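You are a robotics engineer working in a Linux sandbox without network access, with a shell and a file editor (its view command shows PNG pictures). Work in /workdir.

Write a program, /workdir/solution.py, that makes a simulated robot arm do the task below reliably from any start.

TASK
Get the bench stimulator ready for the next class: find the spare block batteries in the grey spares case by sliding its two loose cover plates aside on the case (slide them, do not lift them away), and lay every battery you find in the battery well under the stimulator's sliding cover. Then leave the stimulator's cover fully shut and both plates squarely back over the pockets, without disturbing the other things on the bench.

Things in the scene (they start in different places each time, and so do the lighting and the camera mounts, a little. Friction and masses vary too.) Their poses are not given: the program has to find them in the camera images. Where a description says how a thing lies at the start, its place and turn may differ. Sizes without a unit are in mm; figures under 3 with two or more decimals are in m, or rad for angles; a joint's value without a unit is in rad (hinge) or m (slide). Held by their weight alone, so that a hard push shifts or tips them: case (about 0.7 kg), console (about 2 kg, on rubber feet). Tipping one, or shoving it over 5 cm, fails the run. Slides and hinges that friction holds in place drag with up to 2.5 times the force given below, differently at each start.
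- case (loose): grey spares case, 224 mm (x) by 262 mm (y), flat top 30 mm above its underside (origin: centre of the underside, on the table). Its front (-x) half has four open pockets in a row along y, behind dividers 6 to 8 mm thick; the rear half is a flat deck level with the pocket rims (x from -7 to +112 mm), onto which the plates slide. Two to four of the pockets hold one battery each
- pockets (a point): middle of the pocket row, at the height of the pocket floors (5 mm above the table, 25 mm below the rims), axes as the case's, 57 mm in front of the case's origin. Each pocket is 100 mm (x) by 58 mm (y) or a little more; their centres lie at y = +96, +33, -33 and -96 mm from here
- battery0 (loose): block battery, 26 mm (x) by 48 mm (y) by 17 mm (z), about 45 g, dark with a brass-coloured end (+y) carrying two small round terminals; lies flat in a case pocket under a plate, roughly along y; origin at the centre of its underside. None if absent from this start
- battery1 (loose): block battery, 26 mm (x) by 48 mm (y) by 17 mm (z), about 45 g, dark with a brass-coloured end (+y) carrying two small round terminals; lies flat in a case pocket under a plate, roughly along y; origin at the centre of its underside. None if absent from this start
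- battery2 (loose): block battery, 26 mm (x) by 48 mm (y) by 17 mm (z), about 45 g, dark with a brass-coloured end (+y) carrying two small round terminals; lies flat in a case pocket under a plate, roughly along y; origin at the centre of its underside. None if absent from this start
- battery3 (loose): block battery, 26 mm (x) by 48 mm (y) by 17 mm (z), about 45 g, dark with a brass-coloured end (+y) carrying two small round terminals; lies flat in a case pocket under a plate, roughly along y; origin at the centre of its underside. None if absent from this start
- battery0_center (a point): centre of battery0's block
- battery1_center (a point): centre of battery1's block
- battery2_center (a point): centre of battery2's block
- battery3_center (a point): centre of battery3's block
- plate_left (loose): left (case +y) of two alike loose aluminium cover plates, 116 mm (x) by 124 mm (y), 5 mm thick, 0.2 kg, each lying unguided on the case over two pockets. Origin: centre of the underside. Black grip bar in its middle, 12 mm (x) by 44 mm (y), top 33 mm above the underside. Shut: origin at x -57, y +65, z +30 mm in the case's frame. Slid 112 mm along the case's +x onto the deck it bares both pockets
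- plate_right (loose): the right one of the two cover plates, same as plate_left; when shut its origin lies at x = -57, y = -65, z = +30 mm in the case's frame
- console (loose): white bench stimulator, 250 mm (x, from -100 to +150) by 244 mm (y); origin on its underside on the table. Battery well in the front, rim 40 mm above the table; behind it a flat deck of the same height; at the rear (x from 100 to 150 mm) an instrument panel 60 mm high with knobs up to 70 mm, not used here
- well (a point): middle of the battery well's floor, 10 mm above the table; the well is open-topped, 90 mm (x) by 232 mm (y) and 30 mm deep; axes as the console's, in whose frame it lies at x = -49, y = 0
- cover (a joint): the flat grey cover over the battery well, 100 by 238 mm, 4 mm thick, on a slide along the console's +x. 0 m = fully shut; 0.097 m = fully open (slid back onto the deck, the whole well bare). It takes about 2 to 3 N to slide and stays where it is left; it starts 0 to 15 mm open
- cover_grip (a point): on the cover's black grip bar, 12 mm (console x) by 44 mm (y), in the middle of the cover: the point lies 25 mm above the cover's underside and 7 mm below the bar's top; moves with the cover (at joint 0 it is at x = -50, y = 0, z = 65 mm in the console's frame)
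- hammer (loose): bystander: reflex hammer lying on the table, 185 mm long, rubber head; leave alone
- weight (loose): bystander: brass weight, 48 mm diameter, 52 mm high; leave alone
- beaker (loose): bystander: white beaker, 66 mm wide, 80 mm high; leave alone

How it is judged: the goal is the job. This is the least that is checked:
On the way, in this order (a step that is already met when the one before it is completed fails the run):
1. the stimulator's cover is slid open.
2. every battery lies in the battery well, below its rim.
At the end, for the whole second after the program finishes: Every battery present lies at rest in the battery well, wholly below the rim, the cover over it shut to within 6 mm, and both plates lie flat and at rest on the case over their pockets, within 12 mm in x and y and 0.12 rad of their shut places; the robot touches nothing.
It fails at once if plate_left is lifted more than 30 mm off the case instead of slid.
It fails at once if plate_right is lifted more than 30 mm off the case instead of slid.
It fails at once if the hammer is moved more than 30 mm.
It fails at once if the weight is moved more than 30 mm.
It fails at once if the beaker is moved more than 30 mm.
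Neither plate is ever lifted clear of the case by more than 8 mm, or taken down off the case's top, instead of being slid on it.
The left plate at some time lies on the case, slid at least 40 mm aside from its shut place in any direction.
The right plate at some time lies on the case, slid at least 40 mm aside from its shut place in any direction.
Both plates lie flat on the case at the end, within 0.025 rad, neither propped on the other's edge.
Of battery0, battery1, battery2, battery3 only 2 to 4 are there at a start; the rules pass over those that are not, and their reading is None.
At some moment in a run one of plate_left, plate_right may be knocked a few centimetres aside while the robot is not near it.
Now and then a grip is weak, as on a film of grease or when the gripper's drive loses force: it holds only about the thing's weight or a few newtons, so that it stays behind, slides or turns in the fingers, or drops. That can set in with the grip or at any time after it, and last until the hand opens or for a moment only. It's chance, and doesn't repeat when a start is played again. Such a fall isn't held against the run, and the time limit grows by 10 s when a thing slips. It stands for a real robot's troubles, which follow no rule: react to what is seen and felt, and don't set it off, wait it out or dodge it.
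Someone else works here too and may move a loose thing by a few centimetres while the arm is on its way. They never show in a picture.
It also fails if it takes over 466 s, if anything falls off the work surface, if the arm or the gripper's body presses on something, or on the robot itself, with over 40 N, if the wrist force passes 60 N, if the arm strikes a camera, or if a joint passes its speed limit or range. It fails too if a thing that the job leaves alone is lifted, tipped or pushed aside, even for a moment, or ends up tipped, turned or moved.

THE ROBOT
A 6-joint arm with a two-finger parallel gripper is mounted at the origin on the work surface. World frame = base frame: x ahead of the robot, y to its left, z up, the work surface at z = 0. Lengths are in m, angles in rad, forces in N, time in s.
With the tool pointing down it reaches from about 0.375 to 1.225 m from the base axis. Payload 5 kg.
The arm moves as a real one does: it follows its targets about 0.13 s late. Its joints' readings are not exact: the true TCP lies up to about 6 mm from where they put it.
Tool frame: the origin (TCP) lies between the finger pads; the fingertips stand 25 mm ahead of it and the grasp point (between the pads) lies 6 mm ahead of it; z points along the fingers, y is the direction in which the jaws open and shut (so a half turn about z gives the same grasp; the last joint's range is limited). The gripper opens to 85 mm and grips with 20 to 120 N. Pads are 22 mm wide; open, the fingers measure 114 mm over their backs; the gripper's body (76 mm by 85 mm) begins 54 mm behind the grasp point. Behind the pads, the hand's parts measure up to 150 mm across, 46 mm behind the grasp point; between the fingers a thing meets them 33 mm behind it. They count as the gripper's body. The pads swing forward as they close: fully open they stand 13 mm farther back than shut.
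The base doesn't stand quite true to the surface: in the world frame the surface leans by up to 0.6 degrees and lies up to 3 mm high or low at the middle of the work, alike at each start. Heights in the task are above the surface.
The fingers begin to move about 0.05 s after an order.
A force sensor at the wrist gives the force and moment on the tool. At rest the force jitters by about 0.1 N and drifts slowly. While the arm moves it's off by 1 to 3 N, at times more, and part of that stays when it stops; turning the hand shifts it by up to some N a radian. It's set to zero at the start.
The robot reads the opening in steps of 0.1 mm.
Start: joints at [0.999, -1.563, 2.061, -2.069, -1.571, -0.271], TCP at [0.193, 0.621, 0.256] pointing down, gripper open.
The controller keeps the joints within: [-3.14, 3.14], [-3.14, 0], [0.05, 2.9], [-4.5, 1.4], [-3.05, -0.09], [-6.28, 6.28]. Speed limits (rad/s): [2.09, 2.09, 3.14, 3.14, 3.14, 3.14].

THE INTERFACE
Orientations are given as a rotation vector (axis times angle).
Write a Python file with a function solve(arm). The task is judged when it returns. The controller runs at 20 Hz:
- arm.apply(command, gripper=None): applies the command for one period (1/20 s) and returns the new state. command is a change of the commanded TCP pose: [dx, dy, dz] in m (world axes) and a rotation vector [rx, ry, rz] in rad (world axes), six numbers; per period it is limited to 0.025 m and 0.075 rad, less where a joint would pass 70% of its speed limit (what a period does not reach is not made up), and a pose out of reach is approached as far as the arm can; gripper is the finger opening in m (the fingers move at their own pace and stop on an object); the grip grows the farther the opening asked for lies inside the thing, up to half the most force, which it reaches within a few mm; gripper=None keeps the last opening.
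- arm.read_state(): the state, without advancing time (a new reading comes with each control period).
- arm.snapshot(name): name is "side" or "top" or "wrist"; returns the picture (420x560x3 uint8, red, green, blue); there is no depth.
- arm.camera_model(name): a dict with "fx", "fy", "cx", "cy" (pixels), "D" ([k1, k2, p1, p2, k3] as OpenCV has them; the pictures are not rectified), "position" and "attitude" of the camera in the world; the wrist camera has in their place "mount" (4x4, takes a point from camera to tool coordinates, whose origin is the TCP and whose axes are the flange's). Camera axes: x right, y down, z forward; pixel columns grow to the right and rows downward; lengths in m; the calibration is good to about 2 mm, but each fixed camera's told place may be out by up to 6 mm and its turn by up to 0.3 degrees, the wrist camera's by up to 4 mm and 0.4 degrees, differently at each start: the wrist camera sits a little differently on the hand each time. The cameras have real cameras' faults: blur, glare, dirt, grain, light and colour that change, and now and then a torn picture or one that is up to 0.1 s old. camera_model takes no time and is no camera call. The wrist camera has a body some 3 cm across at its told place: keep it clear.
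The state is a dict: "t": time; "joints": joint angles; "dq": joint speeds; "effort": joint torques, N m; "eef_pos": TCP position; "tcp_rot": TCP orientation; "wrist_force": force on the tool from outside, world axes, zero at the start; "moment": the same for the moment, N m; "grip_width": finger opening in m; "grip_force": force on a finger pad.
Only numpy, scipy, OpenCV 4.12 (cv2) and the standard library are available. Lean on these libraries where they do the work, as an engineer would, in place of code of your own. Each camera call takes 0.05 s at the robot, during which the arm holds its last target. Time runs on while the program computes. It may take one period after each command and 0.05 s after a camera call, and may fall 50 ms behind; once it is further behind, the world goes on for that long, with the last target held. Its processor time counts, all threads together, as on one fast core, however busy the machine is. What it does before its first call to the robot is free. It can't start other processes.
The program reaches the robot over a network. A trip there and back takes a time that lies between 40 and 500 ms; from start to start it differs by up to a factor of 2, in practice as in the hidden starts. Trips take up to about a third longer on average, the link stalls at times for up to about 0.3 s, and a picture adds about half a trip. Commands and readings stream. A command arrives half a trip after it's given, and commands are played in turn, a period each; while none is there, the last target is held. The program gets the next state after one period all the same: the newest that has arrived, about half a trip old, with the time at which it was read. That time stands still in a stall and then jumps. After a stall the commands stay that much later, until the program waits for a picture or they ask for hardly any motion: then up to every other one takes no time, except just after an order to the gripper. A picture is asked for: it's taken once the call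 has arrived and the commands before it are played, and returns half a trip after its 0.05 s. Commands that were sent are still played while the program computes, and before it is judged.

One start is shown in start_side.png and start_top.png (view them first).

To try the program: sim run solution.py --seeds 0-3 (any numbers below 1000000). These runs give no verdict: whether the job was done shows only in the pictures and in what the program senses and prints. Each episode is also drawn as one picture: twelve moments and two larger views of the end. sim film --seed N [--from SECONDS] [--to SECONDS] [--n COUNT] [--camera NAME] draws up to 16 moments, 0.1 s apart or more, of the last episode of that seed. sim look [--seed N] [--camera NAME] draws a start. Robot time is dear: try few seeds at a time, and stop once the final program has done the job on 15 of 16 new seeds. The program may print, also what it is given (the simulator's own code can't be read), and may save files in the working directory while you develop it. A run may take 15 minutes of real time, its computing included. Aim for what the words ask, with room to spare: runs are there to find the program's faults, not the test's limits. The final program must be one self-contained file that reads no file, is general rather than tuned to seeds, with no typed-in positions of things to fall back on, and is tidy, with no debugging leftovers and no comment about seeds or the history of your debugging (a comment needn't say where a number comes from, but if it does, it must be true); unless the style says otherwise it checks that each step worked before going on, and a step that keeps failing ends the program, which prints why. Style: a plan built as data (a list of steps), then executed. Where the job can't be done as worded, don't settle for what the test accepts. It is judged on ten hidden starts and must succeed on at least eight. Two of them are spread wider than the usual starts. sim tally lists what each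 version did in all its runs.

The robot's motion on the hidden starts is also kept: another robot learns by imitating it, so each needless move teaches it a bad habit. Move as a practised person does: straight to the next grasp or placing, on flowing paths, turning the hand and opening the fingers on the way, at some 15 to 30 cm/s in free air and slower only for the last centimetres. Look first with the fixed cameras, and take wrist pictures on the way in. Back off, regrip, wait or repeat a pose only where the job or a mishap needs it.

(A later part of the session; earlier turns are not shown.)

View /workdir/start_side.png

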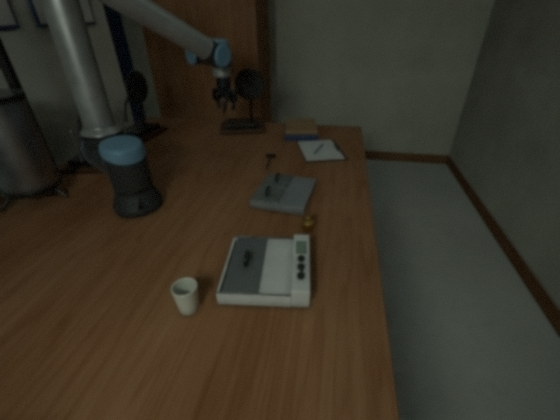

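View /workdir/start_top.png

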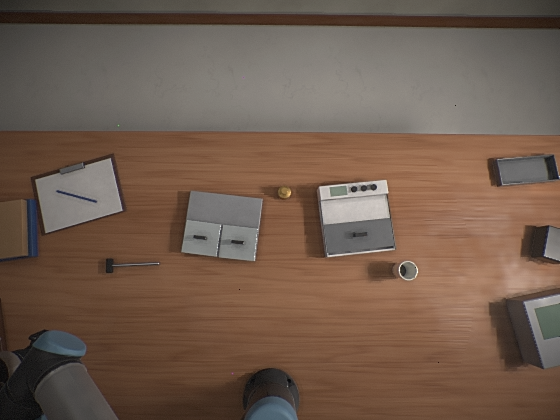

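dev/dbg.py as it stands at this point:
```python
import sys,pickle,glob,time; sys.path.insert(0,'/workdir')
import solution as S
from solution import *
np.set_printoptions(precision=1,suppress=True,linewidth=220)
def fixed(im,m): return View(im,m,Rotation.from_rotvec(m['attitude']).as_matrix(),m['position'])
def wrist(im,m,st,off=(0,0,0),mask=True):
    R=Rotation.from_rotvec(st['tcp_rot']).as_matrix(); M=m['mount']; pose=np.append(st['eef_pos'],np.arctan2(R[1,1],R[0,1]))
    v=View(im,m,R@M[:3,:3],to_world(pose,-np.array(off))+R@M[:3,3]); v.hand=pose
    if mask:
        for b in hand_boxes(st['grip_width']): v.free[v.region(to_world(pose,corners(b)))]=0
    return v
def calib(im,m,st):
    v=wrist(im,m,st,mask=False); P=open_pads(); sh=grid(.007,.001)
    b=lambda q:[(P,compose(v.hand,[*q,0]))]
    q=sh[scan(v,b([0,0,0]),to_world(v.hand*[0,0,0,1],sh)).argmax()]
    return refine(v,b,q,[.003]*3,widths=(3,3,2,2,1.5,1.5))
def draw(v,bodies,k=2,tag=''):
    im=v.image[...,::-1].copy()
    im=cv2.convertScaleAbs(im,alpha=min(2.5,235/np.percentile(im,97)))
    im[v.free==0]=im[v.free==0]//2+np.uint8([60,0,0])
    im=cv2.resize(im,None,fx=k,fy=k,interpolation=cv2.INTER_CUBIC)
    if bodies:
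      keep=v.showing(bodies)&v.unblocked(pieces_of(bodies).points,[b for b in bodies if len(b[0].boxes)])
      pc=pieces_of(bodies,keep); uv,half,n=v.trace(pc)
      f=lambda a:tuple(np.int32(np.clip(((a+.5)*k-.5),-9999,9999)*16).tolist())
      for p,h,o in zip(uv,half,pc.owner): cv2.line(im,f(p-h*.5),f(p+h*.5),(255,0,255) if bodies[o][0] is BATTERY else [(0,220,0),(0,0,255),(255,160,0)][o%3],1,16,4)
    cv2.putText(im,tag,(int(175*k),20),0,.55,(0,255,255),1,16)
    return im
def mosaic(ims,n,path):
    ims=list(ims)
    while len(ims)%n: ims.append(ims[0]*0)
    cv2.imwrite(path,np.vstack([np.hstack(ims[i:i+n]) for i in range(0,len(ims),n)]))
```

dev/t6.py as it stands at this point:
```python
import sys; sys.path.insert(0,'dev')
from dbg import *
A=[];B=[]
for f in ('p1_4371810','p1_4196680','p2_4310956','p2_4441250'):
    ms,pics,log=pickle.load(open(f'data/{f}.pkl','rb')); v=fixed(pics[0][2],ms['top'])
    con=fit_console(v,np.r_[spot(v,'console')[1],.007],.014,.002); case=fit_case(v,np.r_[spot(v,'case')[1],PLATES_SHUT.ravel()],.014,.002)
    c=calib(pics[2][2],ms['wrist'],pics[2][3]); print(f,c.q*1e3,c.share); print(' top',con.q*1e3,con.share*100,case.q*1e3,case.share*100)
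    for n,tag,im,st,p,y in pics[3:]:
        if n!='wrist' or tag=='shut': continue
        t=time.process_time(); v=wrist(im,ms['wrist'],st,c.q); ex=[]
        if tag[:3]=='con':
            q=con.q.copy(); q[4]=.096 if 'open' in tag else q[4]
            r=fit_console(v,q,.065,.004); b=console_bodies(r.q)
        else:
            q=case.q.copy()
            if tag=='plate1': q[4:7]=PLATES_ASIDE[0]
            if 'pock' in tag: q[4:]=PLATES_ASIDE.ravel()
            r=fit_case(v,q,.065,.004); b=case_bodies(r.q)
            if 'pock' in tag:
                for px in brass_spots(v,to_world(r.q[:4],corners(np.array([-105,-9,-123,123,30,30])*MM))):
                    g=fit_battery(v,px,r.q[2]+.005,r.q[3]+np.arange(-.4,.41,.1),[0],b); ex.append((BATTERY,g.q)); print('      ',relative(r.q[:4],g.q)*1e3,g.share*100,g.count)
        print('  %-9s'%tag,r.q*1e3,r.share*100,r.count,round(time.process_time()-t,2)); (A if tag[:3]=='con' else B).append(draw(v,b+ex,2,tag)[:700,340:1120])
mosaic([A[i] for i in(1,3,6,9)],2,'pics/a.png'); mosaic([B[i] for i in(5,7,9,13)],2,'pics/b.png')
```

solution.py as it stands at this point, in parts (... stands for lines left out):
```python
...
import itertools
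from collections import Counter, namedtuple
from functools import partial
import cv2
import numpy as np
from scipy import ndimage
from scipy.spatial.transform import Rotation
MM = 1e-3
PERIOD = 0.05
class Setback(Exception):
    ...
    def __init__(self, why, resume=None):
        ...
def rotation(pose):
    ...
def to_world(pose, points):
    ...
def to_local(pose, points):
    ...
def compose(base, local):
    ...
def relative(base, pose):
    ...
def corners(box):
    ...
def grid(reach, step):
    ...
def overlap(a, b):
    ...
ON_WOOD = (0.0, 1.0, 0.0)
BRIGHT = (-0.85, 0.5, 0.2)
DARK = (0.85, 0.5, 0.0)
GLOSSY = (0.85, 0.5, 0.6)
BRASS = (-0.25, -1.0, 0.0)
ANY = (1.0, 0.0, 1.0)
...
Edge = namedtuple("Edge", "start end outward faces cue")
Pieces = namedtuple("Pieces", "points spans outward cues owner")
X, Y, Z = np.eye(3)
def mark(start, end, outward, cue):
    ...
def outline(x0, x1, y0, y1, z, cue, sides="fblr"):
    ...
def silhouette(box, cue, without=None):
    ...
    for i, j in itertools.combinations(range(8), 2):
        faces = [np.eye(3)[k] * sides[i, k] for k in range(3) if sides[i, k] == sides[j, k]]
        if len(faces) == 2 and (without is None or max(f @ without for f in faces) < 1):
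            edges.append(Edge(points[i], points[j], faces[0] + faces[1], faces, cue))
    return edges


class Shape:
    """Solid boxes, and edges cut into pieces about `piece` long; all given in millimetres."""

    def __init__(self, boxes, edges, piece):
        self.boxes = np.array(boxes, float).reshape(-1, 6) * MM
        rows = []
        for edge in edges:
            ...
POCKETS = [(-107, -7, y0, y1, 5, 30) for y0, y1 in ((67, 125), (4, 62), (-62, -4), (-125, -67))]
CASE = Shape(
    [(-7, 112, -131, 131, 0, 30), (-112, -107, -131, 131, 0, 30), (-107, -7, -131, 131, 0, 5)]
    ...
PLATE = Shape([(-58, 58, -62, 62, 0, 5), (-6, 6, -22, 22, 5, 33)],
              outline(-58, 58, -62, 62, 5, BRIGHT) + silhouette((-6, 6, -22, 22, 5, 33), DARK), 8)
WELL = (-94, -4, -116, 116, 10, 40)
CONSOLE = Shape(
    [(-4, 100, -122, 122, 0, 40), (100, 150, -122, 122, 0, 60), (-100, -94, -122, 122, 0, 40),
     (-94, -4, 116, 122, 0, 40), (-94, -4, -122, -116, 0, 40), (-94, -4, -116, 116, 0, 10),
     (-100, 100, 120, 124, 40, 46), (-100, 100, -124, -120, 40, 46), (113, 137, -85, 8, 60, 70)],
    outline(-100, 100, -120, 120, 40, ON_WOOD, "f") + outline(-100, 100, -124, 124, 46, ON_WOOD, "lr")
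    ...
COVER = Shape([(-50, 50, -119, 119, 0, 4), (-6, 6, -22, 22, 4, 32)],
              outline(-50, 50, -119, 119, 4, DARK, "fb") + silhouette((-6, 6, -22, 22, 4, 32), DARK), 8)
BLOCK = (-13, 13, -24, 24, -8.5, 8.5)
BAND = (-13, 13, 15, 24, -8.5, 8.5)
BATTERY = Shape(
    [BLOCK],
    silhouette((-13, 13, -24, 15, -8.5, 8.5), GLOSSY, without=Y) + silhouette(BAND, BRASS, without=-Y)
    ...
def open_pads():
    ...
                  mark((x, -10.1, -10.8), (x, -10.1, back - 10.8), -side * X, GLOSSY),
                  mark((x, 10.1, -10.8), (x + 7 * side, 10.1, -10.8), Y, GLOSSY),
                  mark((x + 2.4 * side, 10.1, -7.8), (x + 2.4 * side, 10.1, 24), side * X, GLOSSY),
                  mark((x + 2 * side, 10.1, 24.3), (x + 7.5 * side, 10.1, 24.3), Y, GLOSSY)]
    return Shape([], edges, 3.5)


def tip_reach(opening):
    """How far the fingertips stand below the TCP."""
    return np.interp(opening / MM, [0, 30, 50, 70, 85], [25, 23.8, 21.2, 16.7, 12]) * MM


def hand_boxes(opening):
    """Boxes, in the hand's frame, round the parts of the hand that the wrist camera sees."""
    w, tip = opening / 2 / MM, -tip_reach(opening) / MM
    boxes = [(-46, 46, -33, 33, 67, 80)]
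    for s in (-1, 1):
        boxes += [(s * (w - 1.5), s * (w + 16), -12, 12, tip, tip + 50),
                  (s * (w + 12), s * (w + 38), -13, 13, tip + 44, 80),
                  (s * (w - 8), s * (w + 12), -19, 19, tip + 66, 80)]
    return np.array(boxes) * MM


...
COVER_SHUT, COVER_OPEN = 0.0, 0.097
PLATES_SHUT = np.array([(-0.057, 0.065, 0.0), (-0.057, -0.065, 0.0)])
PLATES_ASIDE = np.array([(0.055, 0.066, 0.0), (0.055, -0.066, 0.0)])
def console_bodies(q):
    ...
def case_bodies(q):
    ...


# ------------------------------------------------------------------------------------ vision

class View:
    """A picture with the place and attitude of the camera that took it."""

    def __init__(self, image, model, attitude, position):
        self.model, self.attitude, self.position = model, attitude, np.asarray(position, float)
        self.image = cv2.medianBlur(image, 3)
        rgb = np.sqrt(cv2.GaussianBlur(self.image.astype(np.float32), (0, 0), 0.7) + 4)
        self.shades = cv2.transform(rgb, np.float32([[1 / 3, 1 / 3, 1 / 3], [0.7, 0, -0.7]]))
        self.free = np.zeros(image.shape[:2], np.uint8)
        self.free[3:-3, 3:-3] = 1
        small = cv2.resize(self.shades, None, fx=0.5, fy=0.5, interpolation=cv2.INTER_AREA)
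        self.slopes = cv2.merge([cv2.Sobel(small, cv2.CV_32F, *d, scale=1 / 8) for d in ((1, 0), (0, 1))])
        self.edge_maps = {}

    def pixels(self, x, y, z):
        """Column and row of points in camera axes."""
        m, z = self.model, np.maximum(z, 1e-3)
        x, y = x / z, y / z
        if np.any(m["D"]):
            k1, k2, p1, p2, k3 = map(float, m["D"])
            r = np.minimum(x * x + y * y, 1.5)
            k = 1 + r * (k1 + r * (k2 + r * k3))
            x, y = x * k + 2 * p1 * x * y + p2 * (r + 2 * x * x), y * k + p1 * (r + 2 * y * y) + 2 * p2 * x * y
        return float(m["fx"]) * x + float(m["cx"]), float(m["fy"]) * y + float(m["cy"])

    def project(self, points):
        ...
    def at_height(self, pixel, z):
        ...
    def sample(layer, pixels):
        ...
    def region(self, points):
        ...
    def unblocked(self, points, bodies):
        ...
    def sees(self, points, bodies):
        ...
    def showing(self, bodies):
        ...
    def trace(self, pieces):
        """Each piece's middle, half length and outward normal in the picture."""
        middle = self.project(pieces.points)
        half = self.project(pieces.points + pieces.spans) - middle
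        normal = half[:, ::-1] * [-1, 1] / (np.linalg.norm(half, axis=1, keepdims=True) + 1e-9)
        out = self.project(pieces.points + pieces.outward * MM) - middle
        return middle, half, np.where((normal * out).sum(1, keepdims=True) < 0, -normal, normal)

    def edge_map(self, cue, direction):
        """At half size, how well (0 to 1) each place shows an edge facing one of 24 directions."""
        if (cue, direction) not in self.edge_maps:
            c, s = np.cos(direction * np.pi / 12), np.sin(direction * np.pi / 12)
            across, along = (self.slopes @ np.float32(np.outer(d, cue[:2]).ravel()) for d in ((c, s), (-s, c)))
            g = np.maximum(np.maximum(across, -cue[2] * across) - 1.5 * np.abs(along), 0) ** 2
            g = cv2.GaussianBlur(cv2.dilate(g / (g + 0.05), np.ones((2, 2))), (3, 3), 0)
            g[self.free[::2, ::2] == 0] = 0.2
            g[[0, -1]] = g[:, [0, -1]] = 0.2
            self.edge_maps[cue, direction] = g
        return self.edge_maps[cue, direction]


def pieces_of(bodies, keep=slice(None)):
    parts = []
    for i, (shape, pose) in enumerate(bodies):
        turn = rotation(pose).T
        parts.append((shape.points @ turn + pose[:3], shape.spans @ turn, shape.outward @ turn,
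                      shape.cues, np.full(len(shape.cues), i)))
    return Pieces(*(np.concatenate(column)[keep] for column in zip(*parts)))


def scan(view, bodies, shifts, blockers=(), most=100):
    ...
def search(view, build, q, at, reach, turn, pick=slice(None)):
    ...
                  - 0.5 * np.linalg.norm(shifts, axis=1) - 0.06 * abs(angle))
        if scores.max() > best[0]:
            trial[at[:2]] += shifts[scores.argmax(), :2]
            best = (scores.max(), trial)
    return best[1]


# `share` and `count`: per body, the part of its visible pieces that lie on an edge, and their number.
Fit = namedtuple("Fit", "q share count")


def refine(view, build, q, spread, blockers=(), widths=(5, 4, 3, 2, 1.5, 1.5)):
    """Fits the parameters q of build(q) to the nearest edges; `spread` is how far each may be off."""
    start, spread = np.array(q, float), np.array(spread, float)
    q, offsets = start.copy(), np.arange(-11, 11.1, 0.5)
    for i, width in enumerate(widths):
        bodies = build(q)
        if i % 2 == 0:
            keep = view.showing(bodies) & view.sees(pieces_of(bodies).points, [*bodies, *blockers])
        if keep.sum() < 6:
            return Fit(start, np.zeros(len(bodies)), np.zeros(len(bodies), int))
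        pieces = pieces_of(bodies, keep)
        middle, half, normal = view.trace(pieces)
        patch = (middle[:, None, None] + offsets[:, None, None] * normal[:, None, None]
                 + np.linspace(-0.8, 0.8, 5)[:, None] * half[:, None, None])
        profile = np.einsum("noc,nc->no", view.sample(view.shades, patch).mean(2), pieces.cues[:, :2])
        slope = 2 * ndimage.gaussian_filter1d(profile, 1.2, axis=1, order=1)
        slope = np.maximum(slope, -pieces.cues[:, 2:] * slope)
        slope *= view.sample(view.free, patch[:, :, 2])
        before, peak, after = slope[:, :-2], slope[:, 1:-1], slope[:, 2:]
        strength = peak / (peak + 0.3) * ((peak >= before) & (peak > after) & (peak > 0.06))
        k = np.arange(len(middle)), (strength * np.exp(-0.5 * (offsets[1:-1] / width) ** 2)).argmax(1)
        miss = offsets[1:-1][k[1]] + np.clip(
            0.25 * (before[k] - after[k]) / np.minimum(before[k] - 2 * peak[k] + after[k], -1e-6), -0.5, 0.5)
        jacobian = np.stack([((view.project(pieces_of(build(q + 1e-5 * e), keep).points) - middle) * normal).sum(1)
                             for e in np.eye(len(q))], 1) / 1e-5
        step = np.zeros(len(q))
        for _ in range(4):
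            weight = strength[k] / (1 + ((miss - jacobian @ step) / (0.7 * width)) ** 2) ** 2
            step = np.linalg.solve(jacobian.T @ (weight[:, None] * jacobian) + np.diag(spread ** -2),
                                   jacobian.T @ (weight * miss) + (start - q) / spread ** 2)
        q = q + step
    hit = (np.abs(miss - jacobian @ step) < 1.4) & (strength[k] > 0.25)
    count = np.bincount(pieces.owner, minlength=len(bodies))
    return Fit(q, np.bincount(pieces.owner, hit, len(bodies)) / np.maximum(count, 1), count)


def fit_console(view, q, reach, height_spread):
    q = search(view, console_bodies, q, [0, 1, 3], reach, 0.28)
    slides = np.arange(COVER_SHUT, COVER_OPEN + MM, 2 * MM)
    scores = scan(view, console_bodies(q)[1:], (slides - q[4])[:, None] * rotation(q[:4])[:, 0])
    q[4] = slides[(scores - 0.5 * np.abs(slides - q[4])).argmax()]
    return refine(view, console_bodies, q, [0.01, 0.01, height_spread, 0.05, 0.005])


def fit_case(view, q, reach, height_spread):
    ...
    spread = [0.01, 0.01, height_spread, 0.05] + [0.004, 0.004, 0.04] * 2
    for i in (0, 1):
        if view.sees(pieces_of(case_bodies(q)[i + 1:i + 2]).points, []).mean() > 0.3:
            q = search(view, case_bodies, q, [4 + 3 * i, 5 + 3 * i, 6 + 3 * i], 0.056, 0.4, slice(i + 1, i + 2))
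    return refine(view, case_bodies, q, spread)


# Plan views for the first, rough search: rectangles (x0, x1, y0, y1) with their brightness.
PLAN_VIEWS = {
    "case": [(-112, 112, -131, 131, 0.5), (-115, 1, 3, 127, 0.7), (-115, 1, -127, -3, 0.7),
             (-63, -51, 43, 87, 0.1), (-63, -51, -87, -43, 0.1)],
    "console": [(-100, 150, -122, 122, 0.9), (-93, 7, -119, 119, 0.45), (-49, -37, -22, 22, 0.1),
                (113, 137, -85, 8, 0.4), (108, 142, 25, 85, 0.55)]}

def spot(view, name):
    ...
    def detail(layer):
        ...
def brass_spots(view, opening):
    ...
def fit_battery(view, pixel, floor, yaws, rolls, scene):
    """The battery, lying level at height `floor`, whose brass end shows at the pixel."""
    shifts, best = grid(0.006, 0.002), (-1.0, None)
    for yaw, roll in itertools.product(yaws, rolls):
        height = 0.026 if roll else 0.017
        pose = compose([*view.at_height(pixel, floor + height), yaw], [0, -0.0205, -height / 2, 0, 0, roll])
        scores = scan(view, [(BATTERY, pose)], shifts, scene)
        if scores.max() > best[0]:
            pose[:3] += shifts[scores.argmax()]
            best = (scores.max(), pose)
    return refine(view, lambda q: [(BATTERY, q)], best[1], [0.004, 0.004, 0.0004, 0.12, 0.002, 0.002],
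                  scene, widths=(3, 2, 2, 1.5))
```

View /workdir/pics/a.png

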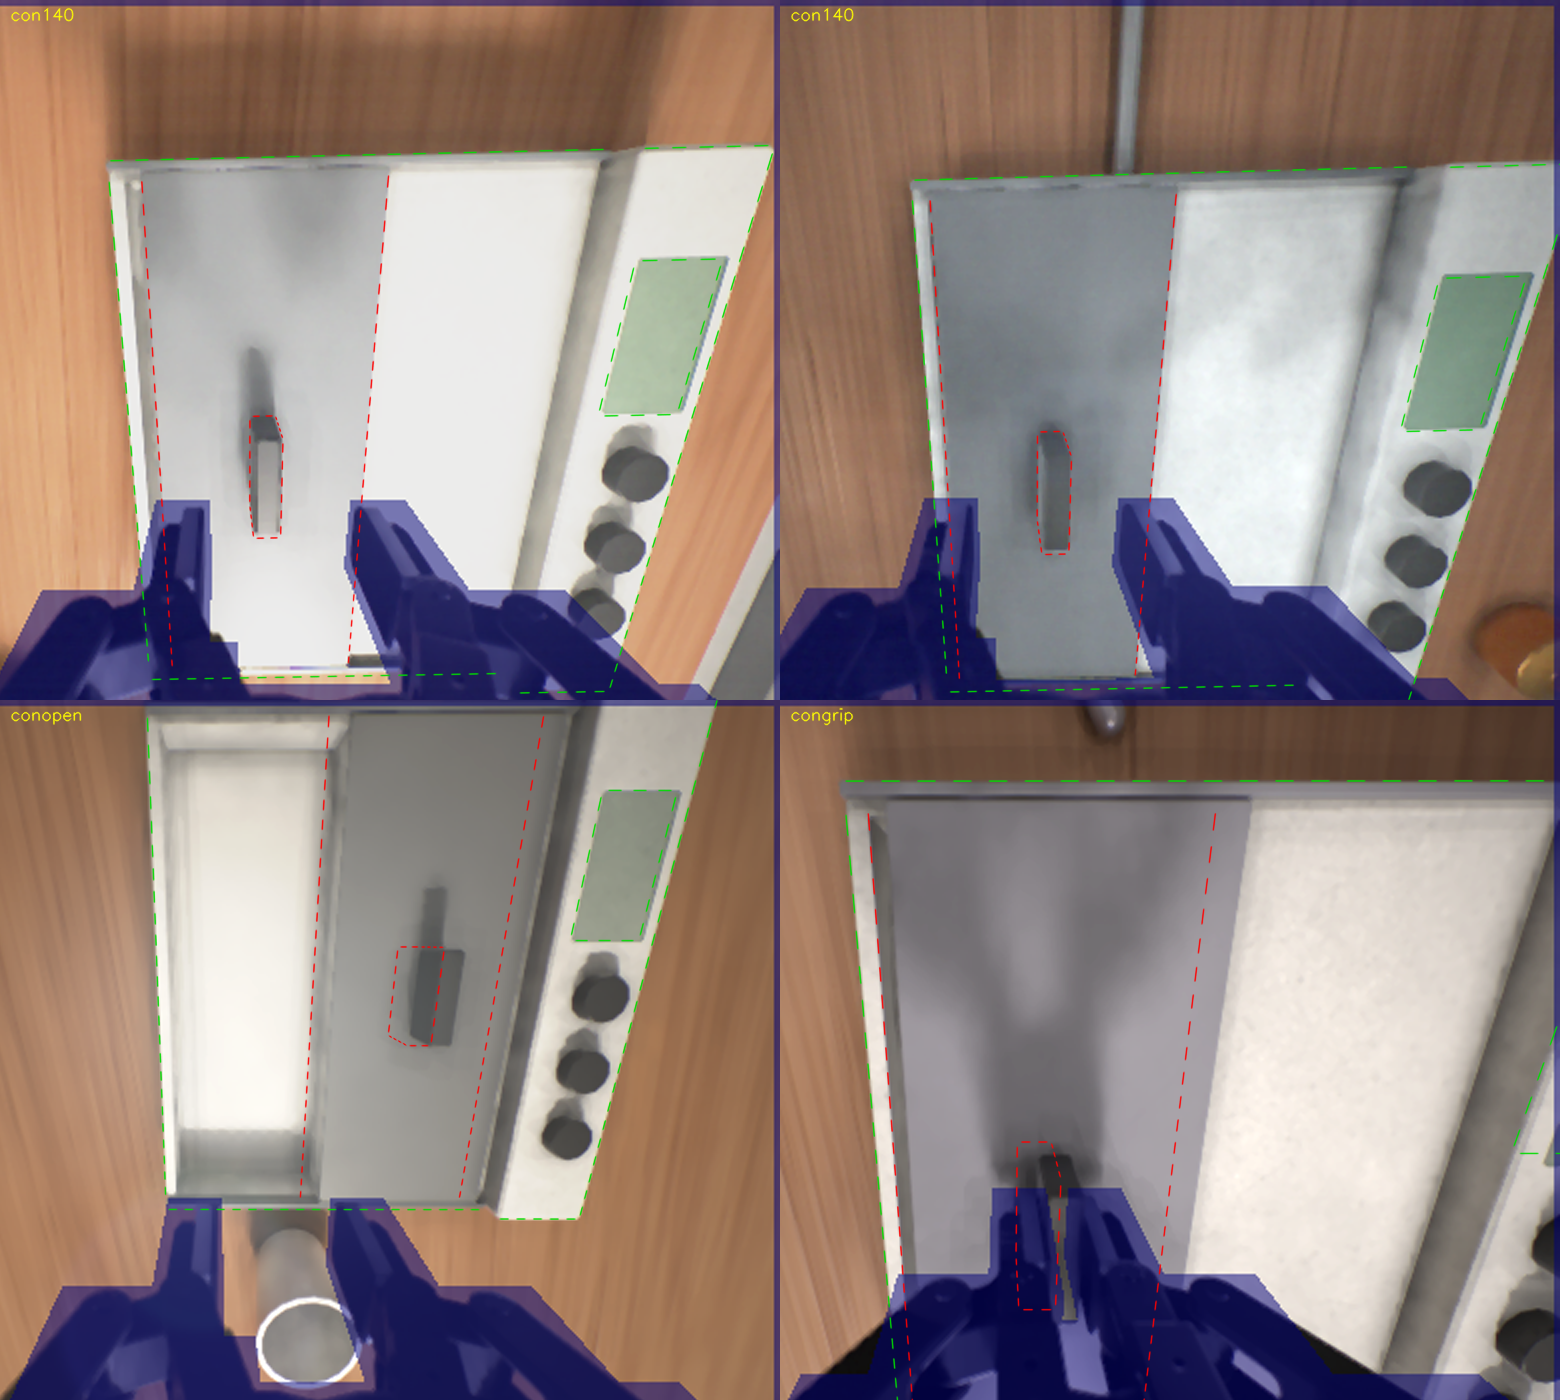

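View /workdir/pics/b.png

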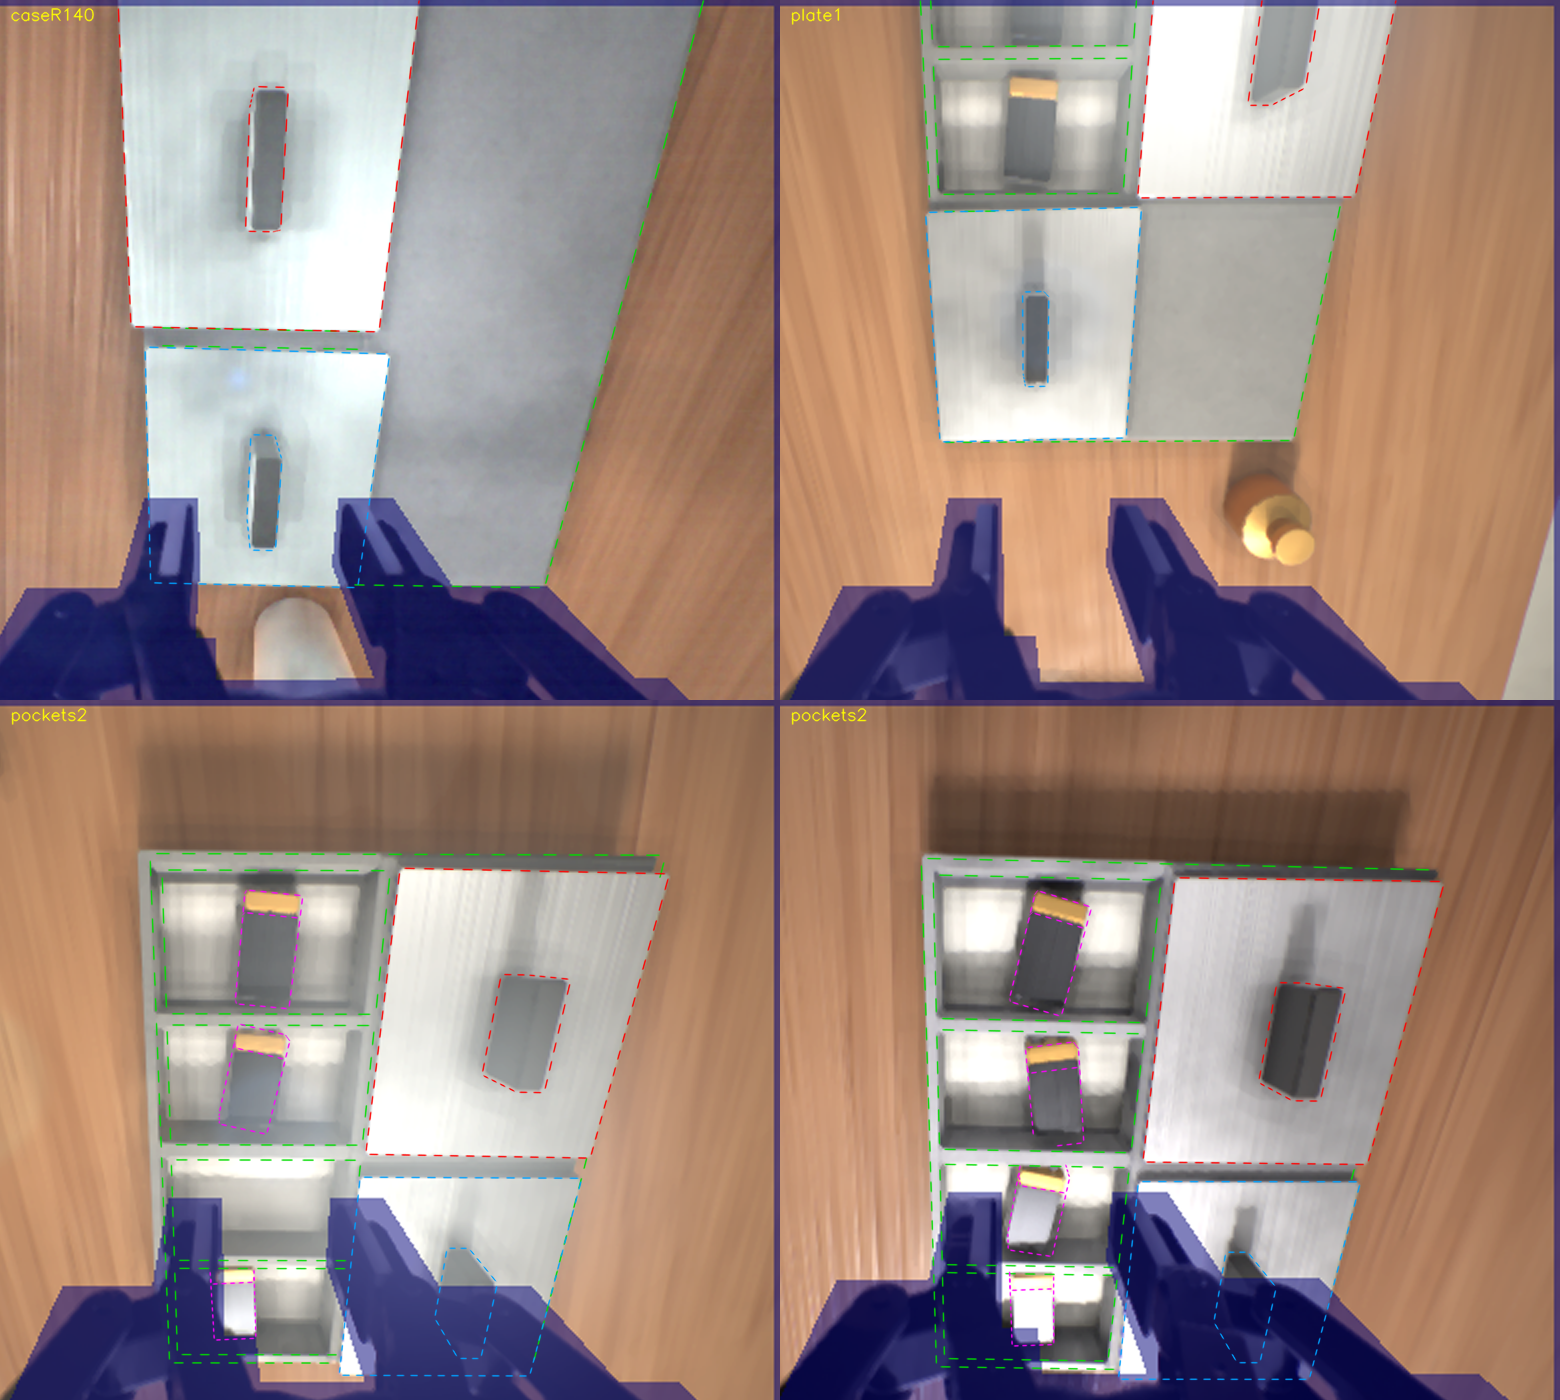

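```bash
cd /workdir; python3 - <<'E'
s=open('solution.py').read()
def between(a,b,new):
    global s
    i=s.index(a); j=s.index(b,i) if b else len(s)
    s=s[:i]+new+s[j:]
between('class Shape:','def tip_reach','''def hollow(x0, x1, y0, y1, z):
    """The rim of an opening: dark within where its wall shows, of any shade where the floor does."""
    return [edge._replace(faces=(Z, side * edge.outward), cue=cue)
            for edge in outline(x0, x1, y0, y1, z, None) for side, cue in ((1, DARK), (-1, ANY))]


class Shape:
    """Solid boxes, and groups (edges, length) of edges cut into pieces of about that length.

    All is given in millimetres. Every piece has the same say in a fit, so telling edges are cut finer.
    """

    def __init__(self, boxes, *groups):
        self.boxes = np.array(boxes, float).reshape(-1, 6) * MM
        rows = []
        for edges, length in groups:
            for edge in edges:
                start, run = np.array(edge.start) * MM, np.subtract(edge.end, edge.start) * MM
                n = max(1, round(np.linalg.norm(run) / MM / length))
                rows += [(start + run * (i + 0.5) / n, run / n / 2, edge.outward, edge.faces, edge.cue)
                         for i in range(n)]
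        self.points, self.spans, self.outward, self.faces, self.cues = map(np.array, zip(*rows))


POCKETS = [(-107, -7, y0, y1, 5, 30) for y0, y1 in ((67, 125), (4, 62), (-62, -4), (-125, -67))]
CASE = Shape(
    [(-7, 112, -131, 131, 0, 30), (-112, -107, -131, 131, 0, 30), (-107, -7, -131, 131, 0, 5)]
    + [(-107, -7, y0, y1, 0, 30) for y0, y1 in ((125, 131), (62, 67), (-4, 4), (-67, -62), (-131, -125))],
    (outline(-112, 112, -131, 131, 30, ON_WOOD), 6),
    ([edge for pocket in POCKETS for edge in hollow(*pocket[:4], 30)], 16))
PLATE_SLAB, PLATE_BAR = (-58, 58, -62, 62, 0, 5), (-6, 6, -22, 22, 5, 33)
PLATE = Shape([PLATE_SLAB, PLATE_BAR],
              (outline(*PLATE_SLAB[:4], 5, BRIGHT), 8), (silhouette(PLATE_BAR, DARK), 6))
WELL = (-94, -4, -116, 116, 10, 40)
CONSOLE = Shape(
    [(-4, 100, -122, 122, 0, 40), (100, 150, -122, 122, 0, 60), (-100, -94, -122, 122, 0, 40),
     (-94, -4, 116, 122, 0, 40), (-94, -4, -122, -116, 0, 40), (-94, -4, -116, 116, 0, 10),
     (-100, 100, 120, 124, 40, 46), (-100, 100, -124, -120, 40, 46), (113, 137, -85, 8, 60, 70)],
    (outline(-100, 100, -120, 120, 40, ON_WOOD, "f") + outline(-100, 100, -124, 124, 46, ON_WOOD, "lr")
     + outline(100, 150, -122, 122, 60, ON_WOOD, "blr") + outline(108, 143, 25, 85, 62, DARK), 8))
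COVER_BAR = (-6, 6, -22, 22, 4, 32)
COVER = Shape([(-50, 50, -119, 119, 0, 4), COVER_BAR],
              (outline(-50, 50, -119, 119, 4, DARK, "b"), 10), (outline(-50, 50, -119, 119, 4, DARK, "f"), 25),
              (silhouette(COVER_BAR, DARK), 4))
BLOCK, BAND = (-13, 13, -24, 24, -8.5, 8.5), (-13, 13, 15, 24, -8.5, 8.5)
BATTERY = Shape(
    [BLOCK],
    (silhouette((-13, 13, -24, 15, -8.5, 8.5), GLOSSY, without=Y), 5), (silhouette(BAND, BRASS, without=-Y), 4),
    ([mark((-13, 15, z), (13, 15, z), -Y, BRASS) for z in (-8.5, 8.5)]
     + [mark((x, 15, -8.5), (x, 15, 8.5), -Y, BRASS) for x in (-13, 13)], 2))


def open_pads():
    """The edges of the fully open pads that the wrist camera sees, in the hand's frame."""
    edges = []
    for x, back in ((-42.8, 18), (42.8, 28)):
        side = np.sign(x)
        edges += [mark((x, 10.1, -10.8), (x, -10.1, -10.8), -side * X, GLOSSY),
                  mark((x, -10.1, -10.8), (x, -10.1, back - 10.8), -side * X, GLOSSY),
                  mark((x, 10.1, -10.8), (x + 7 * side, 10.1, -10.8), Y, GLOSSY),
                  mark((x + 2.4 * side, 10.1, -7.8), (x + 2.4 * side, 10.1, 24), side * X, GLOSSY),
                  mark((x + 2 * side, 10.1, 24.3), (x + 7.5 * side, 10.1, 24.3), Y, GLOSSY)]
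    return Shape([], (edges, 3.5))


''')
s=s.replace("(s * (w + 12), s * (w + 38), -13, 13, tip + 44, 80),","(s * (w + 12), s * (0.6 * w + 52), -13, 13, tip + 44, 80),").replace("(s * (w - 8), s * (w + 12), -19, 19, tip + 66, 80)","(s * (w - 9), s * (w + 12), -19, 19, tip + 62, 80)")
between("        small = cv2.resize(self.shades","\n    def pixels","")
between("    def edge_map(","\ndef pieces_of","")
between("def scan(","# `share` and",'''def scan(view, bodies, shifts, tolerance, blockers=(), most=80):
    """How well (0 to 1) the bodies' edges lie on the picture's, to `tolerance` pixels, after each shift."""
    keep = np.flatnonzero(view.showing(bodies) & view.unblocked(pieces_of(bodies).points, [*bodies, *blockers]))
    if len(keep) < 6:
        return np.zeros(len(shifts))
    pieces = pieces_of(bodies, keep[np.unique(np.linspace(0, len(keep) - 1, most).astype(int))])
    base, moved = np.float32((pieces.points - view.position) @ view.attitude), np.float32(shifts @ view.attitude)
    u, v = view.pixels(*(base[:, k, None] + moved[:, k] for k in range(3)))
    du, dv = np.float32(view.trace(pieces)[2].T[..., None] * tolerance)
    outer, inner = (cv2.remap(view.masked, u + s * du, v + s * dv, cv2.INTER_NEAREST, borderValue=(np.nan,) * 2)
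                    for s in (1, -1))
    bright, warm, leak = np.float32(pieces.cues.T[..., None])
    change = outer - inner
    change = change[..., 0] * bright + change[..., 1] * warm
    change = np.maximum(change, -leak * change)
    return np.where(np.isnan(change), np.float32(0.25), change / (change + 1.2)).mean(0)


def search(view, build, q, at, reach, turn, pick=slice(None), rise=0.0):
    """q with the shift, rise and turn (parameters `at`) that best fit the picked bodies of build(q)."""
    axes = rotation(q[:4]).T if at[0] > 0 else np.eye(3)
    for reach, cell, turn, notch, rise, tolerance in ((reach, 0.004, turn, 0.04, rise, 2.5),
                                                      (0.0045, 0.0015, 0.026, 0.013, rise / 2, 1.3)):
        shifts = np.vstack([grid(reach, cell) + z * Z for z in np.unique([-rise, 0, rise])])
        best = (-np.inf, q)
        for angle in np.arange(-round(turn / notch), round(turn / notch) + 1) * notch:
            trial = q.copy()
            trial[at[2]] += angle
            scores = (scan(view, build(trial)[pick], shifts @ axes, tolerance)
                      - 0.5 * np.linalg.norm(shifts, axis=1) - 0.06 * abs(angle))
            if scores.max() > best[0]:
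                trial[[at[0], at[1], 2]] += shifts[scores.argmax()]
                best = (scores.max(), trial)
        q = best[1]
    return q


''')
s=s.replace("widths=(5, 4, 3, 2, 1.5, 1.5)):","widths=(3, 2.5, 2, 1.5)):").replace("np.arange(-11, 11.1, 0.5)","np.arange(-7, 7.1, 0.5)")
s=s.replace("def __init__(self, image, model, attitude, position):","def __init__(self, image, model, attitude, position, hidden=()):")
s=s.replace("        self.free[3:-3, 3:-3] = 1\n","""        self.free[3:-3, 3:-3] = 1
        for points in hidden:
            self.free[self.region(points)] = 0
        self.masked = np.where(self.free[..., None], self.shades, np.float32(np.nan))
""")
between("def fit_console","# Plan views",'''def fit_console(view, q, reach, rise):
    """Finds the console up to `reach` beside and `rise` above or below where q has it."""
    q = search(view, console_bodies, q, [0, 1, 3], reach, min(0.28, 5 * reach), slice(0, 1), rise)
    slides = np.arange(COVER_SHUT, COVER_OPEN + MM, MM)
    scores = scan(view, console_bodies(q)[1:], (slides - q[4])[:, None] * rotation(q[:4])[:, 0], 1.5)
    q[4] = slides[(scores - 0.5 * np.abs(slides - q[4])).argmax()]
    return refine(view, console_bodies, q, [0.005, 0.005, 0.001 + rise / 2, 0.03, 0.003])


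def fit_case(view, q, reach, rise):
    """Finds the case, and each plate that shows, wherever on the case it has got to."""
    q = search(view, case_bodies, q, [0, 1, 3], reach, min(0.28, 5 * reach), rise=rise)
    for i in (0, 1):
        if view.sees(pieces_of(case_bodies(q)[i + 1:i + 2]).points, []).mean() > 0.3:
            q = search(view, case_bodies, q, [4 + 3 * i, 5 + 3 * i, 6 + 3 * i], 0.056, 0.4, slice(i + 1, i + 2))
    q = search(view, case_bodies, q, [0, 1, 3], 0.004, 0.0)
    return refine(view, case_bodies, q, [0.005, 0.005, 0.001 + rise / 2, 0.03] + [0.003, 0.003, 0.03] * 2)


''')
s=s.replace("shifts, best = grid(0.006, 0.002), (-1.0, None)","shifts, best = grid(0.006, 0.0012), (-1.0, None)").replace("scan(view, [(BATTERY, pose)], shifts, scene)","scan(view, [(BATTERY, pose)], shifts, 1.4, scene)").replace("widths=(3, 2, 2, 1.5))","widths=(2, 1.5, 1.5))")
open('solution.py','w').write(s)
d=open('dev/dbg.py').read()
d=d.replace("""    v=View(im,m,R@M[:3,:3],to_world(pose,-np.array(off))+R@M[:3,3]); v.hand=pose
    if mask:
        for b in hand_boxes(st['grip_width']): v.free[v.region(to_world(pose,corners(b)))]=0
""","""    v=View(im,m,R@M[:3,:3],to_world(pose,-np.array(off))+R@M[:3,3],[to_world(pose,corners(b)) for b in hand_boxes(st['grip_width'])] if mask else []); v.hand=pose
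""").replace("[0,0,0,1],sh)).argmax","[0,0,0,1],sh),1.5).argmax")
open('dev/dbg.py','w').write(d)
E
sed -i 's/,\.014,\.002)/,.014,0)/g; s/fit_console(v,q,.065,.004)/fit_console(v,q,.065,.005)/; s/fit_case(v,q,.065,.004)/fit_case(v,q,.065,.005)/' dev/t6.py; python3 dev/t6.py
```

View /workdir/pics/b.png

```text
p1_4371810 [ 1.9 -1.1  0.2] [0.9]
 top [ 667.9 -220.3    0.2   63.4   13.8] [100.   86.8] [ 505.4  241.1    0.4 -150.3  -53.7   70.5   18.3  -59.6  -63.3   16.9] [ 90.8 100.   94.3]
  con200    [ 666.2 -226.4    4.3   69.8   13.8] [100.   80.8] [118  73] 0.13
  con140    [ 666.7 -226.6    4.1   69.6   14.1] [88.5 76.1] [113  67] 0.13
  case200   [ 502.6  243.5    8.6 -145.5  -52.5   66.    12.2  -58.8  -64.4   12.9] [100.  94.  78.] [110  84  59] 0.19
  caseL140  [ 503.3  243.5    8.  -144.6  -52.5   66.2   10.6  -59.3  -64.1   24.3] [100.   85.3  70.8] [81 75 24] 0.19
  caseR140  [ 503.2  242.4    7.3 -146.4  -52.7   65.9   10.6  -58.7  -65.1   13.3] [98.8 74.6 89.3] [82 67 75] 0.2
p1_4196680 [-2.  -0.8 -0.2] [1.]
 top [482.2 132.4  -0.1 -27.4   8.3] [100. 100.] [ 450.2 -308.4   -0.2  137.5  -58.7   65.3   -4.3  -54.1  -67.   -22.4] [100.   97.7 100. ]
  con200    [489.1 121.9   6.8 -26.1   7.9] [88.7 67.1] [115  70] 0.15
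  con140    [489.5 121.8   6.3 -28.4   8. ] [88.3 65.1] [94 63] 0.12
  case200   [ 456.  -319.6    3.6  134.9  -59.9   62.4   -3.5  -54.6  -69.8   -9.5] [90.8 88.  83. ] [87 83 53] 0.21
  caseL140  [ 455.9 -318.9    3.9  133.8  -59.8   62.    -5.3  -54.5  -70.4  -11.7] [91.3 80.3 77.3] [69 71 22] 0.17
  caseR140  [ 456.  -324.8    3.5  131.9  -59.6   67.7   -1.6  -54.   -65.5   -8.4] [91.3 80.6 77.5] [69 72 71] 0.21
p2_4310956 [ 1.  -2.4 -1.3] [1.]
 top [ 530.3 -271.2    0.4 -135.1    5.3] [99.3 98.7] [ 647.7  226.1    0.5 -129.8  -55.9   66.7    2.   -55.1  -69.2    9. ] [95.5 98.9 96.6]
  con       [ 542.4 -287.6    4.7 -137.3    5.4] [84.8 88.4] [125  69] 0.12
  congrip   [ 542.5 -287.6    3.5 -137.3    6.5] [100.   65.7] [42 35] 0.12
  conopen   [ 541.3 -285.6    5.  -141.3   95.7] [100.   77.6] [105  76] 0.12
  conopen2  [ 543.  -285.7    4.3 -137.4   95.5] [90.2 64.4] [92 45] 0.13
  plate0    [ 645.4  225.5    7.3 -127.6  -56.1   65.     0.5  -55.9  -67.    14.3] [90.6 94.3 96.8] [85 88 62] 0.2
  plate1    [ 643.6  223.3    8.3 -124.9   57.7   63.    -1.3  -54.7  -66.    14.9] [90.3 94.1 86.4] [103  51  88] 0.2
       [-53.6  94.5  13.5 -52.6  -0.    0. ] [83.3] [42]
       [-56.6  32.6  13.5 -76.8  -0.   -0. ] [91.7] [60]
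       [-64.5 -98.1  13.5  71.2  -0.   -0. ] [56.4] [55]
  pockets   [ 642.2  224.4    8.4 -127.    58.2   62.9   -3.9   56.9  -72.2    9.4] [87.1 91.4 96.6] [132  70  88] 0.24
       [ -52.5   93.4   13.5 -101.2   -0.    -0. ] [81.7] [60]
       [ -56.2   32.3   13.5 -100.8   -0.    -0. ] [65.] [60]
       [-66.1 -98.   13.5  49.7  -0.    0. ] [88.9] [18]
  pockets2  [ 644.   225.7    8.2 -126.2   58.    62.5   -8.1   56.1  -72.8    6. ] [86.8 85.2 97.5] [144  88  40] 0.26
p2_4441250 [0.8 1.2 0.8] [1.]
 top [ 575.2  255.6    0.5 -100.1   11.4] [95.9 97.4] [ 544.7 -294.1    0.3   23.7  -59.2   64.8    3.8  -56.   -69.1    4.2] [100.   97.7  97.7]
  con       [ 564.8  281.9    7.2 -107.6   12.1] [100.   72.4] [104  76] 0.11
  congrip   [ 562.   283.9   -5.  -103.6   21.6] [83.3 50. ] [54 40] 0.11
  conopen   [ 563.2  281.4    7.8 -108.2   95.4] [100.   46.1] [103  76] 0.08
  conopen2  [ 564.6  280.6    7.7 -103.    94.9] [92.1 48.8] [89 41] 0.08
  plate0    [ 545.3 -295.1    3.    22.9  -59.5   64.5   -1.   -56.1  -66.    -5.3] [ 97.5  85.2 100. ] [81 88 62] 0.19
  plate1    [ 543.5 -296.     3.8   25.2   54.6   64.6   25.   -55.   -64.9   -5.4] [94.1 84.3 90.9] [101  51  88] 0.18
       [ -54.2   96.    13.5 -205.6   -0.     0. ] [69.] [42]
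       [-46.2  32.1  13.5 148.2  -0.   -0. ] [81.7] [60]
       [ -56.7  -35.1   13.5 -348.6   -0.    -0. ] [66.7] [60]
       [-51.9 -97.   13.5  79.6   0.   -0. ] [83.] [53]
  pockets   [ 542.8 -295.8    3.    23.9   55.9   64.2   15.1   57.   -69.2   22.3] [85.8 90.  98.8] [134  70  83] 0.24
       [ -53.3   93.9   13.5 -230.9   -0.    -0. ] [78.3] [60]
       [-47.3  30.9  13.5 119.7  -0.   -0. ] [61.7] [60]
       [ -55.9  -35.6   13.5 -255.3    0.     0. ] [64.6] [48]
       [-53.1 -98.7  13.5  49.6   0.   -0. ] [82.5] [40]
  pockets2  [ 544.3 -293.5    3.1   22.9   55.2   63.4   12.3   56.2  -70.1   25.8] [88.7 77.3 94.3] [141  88  35] 0.25
```

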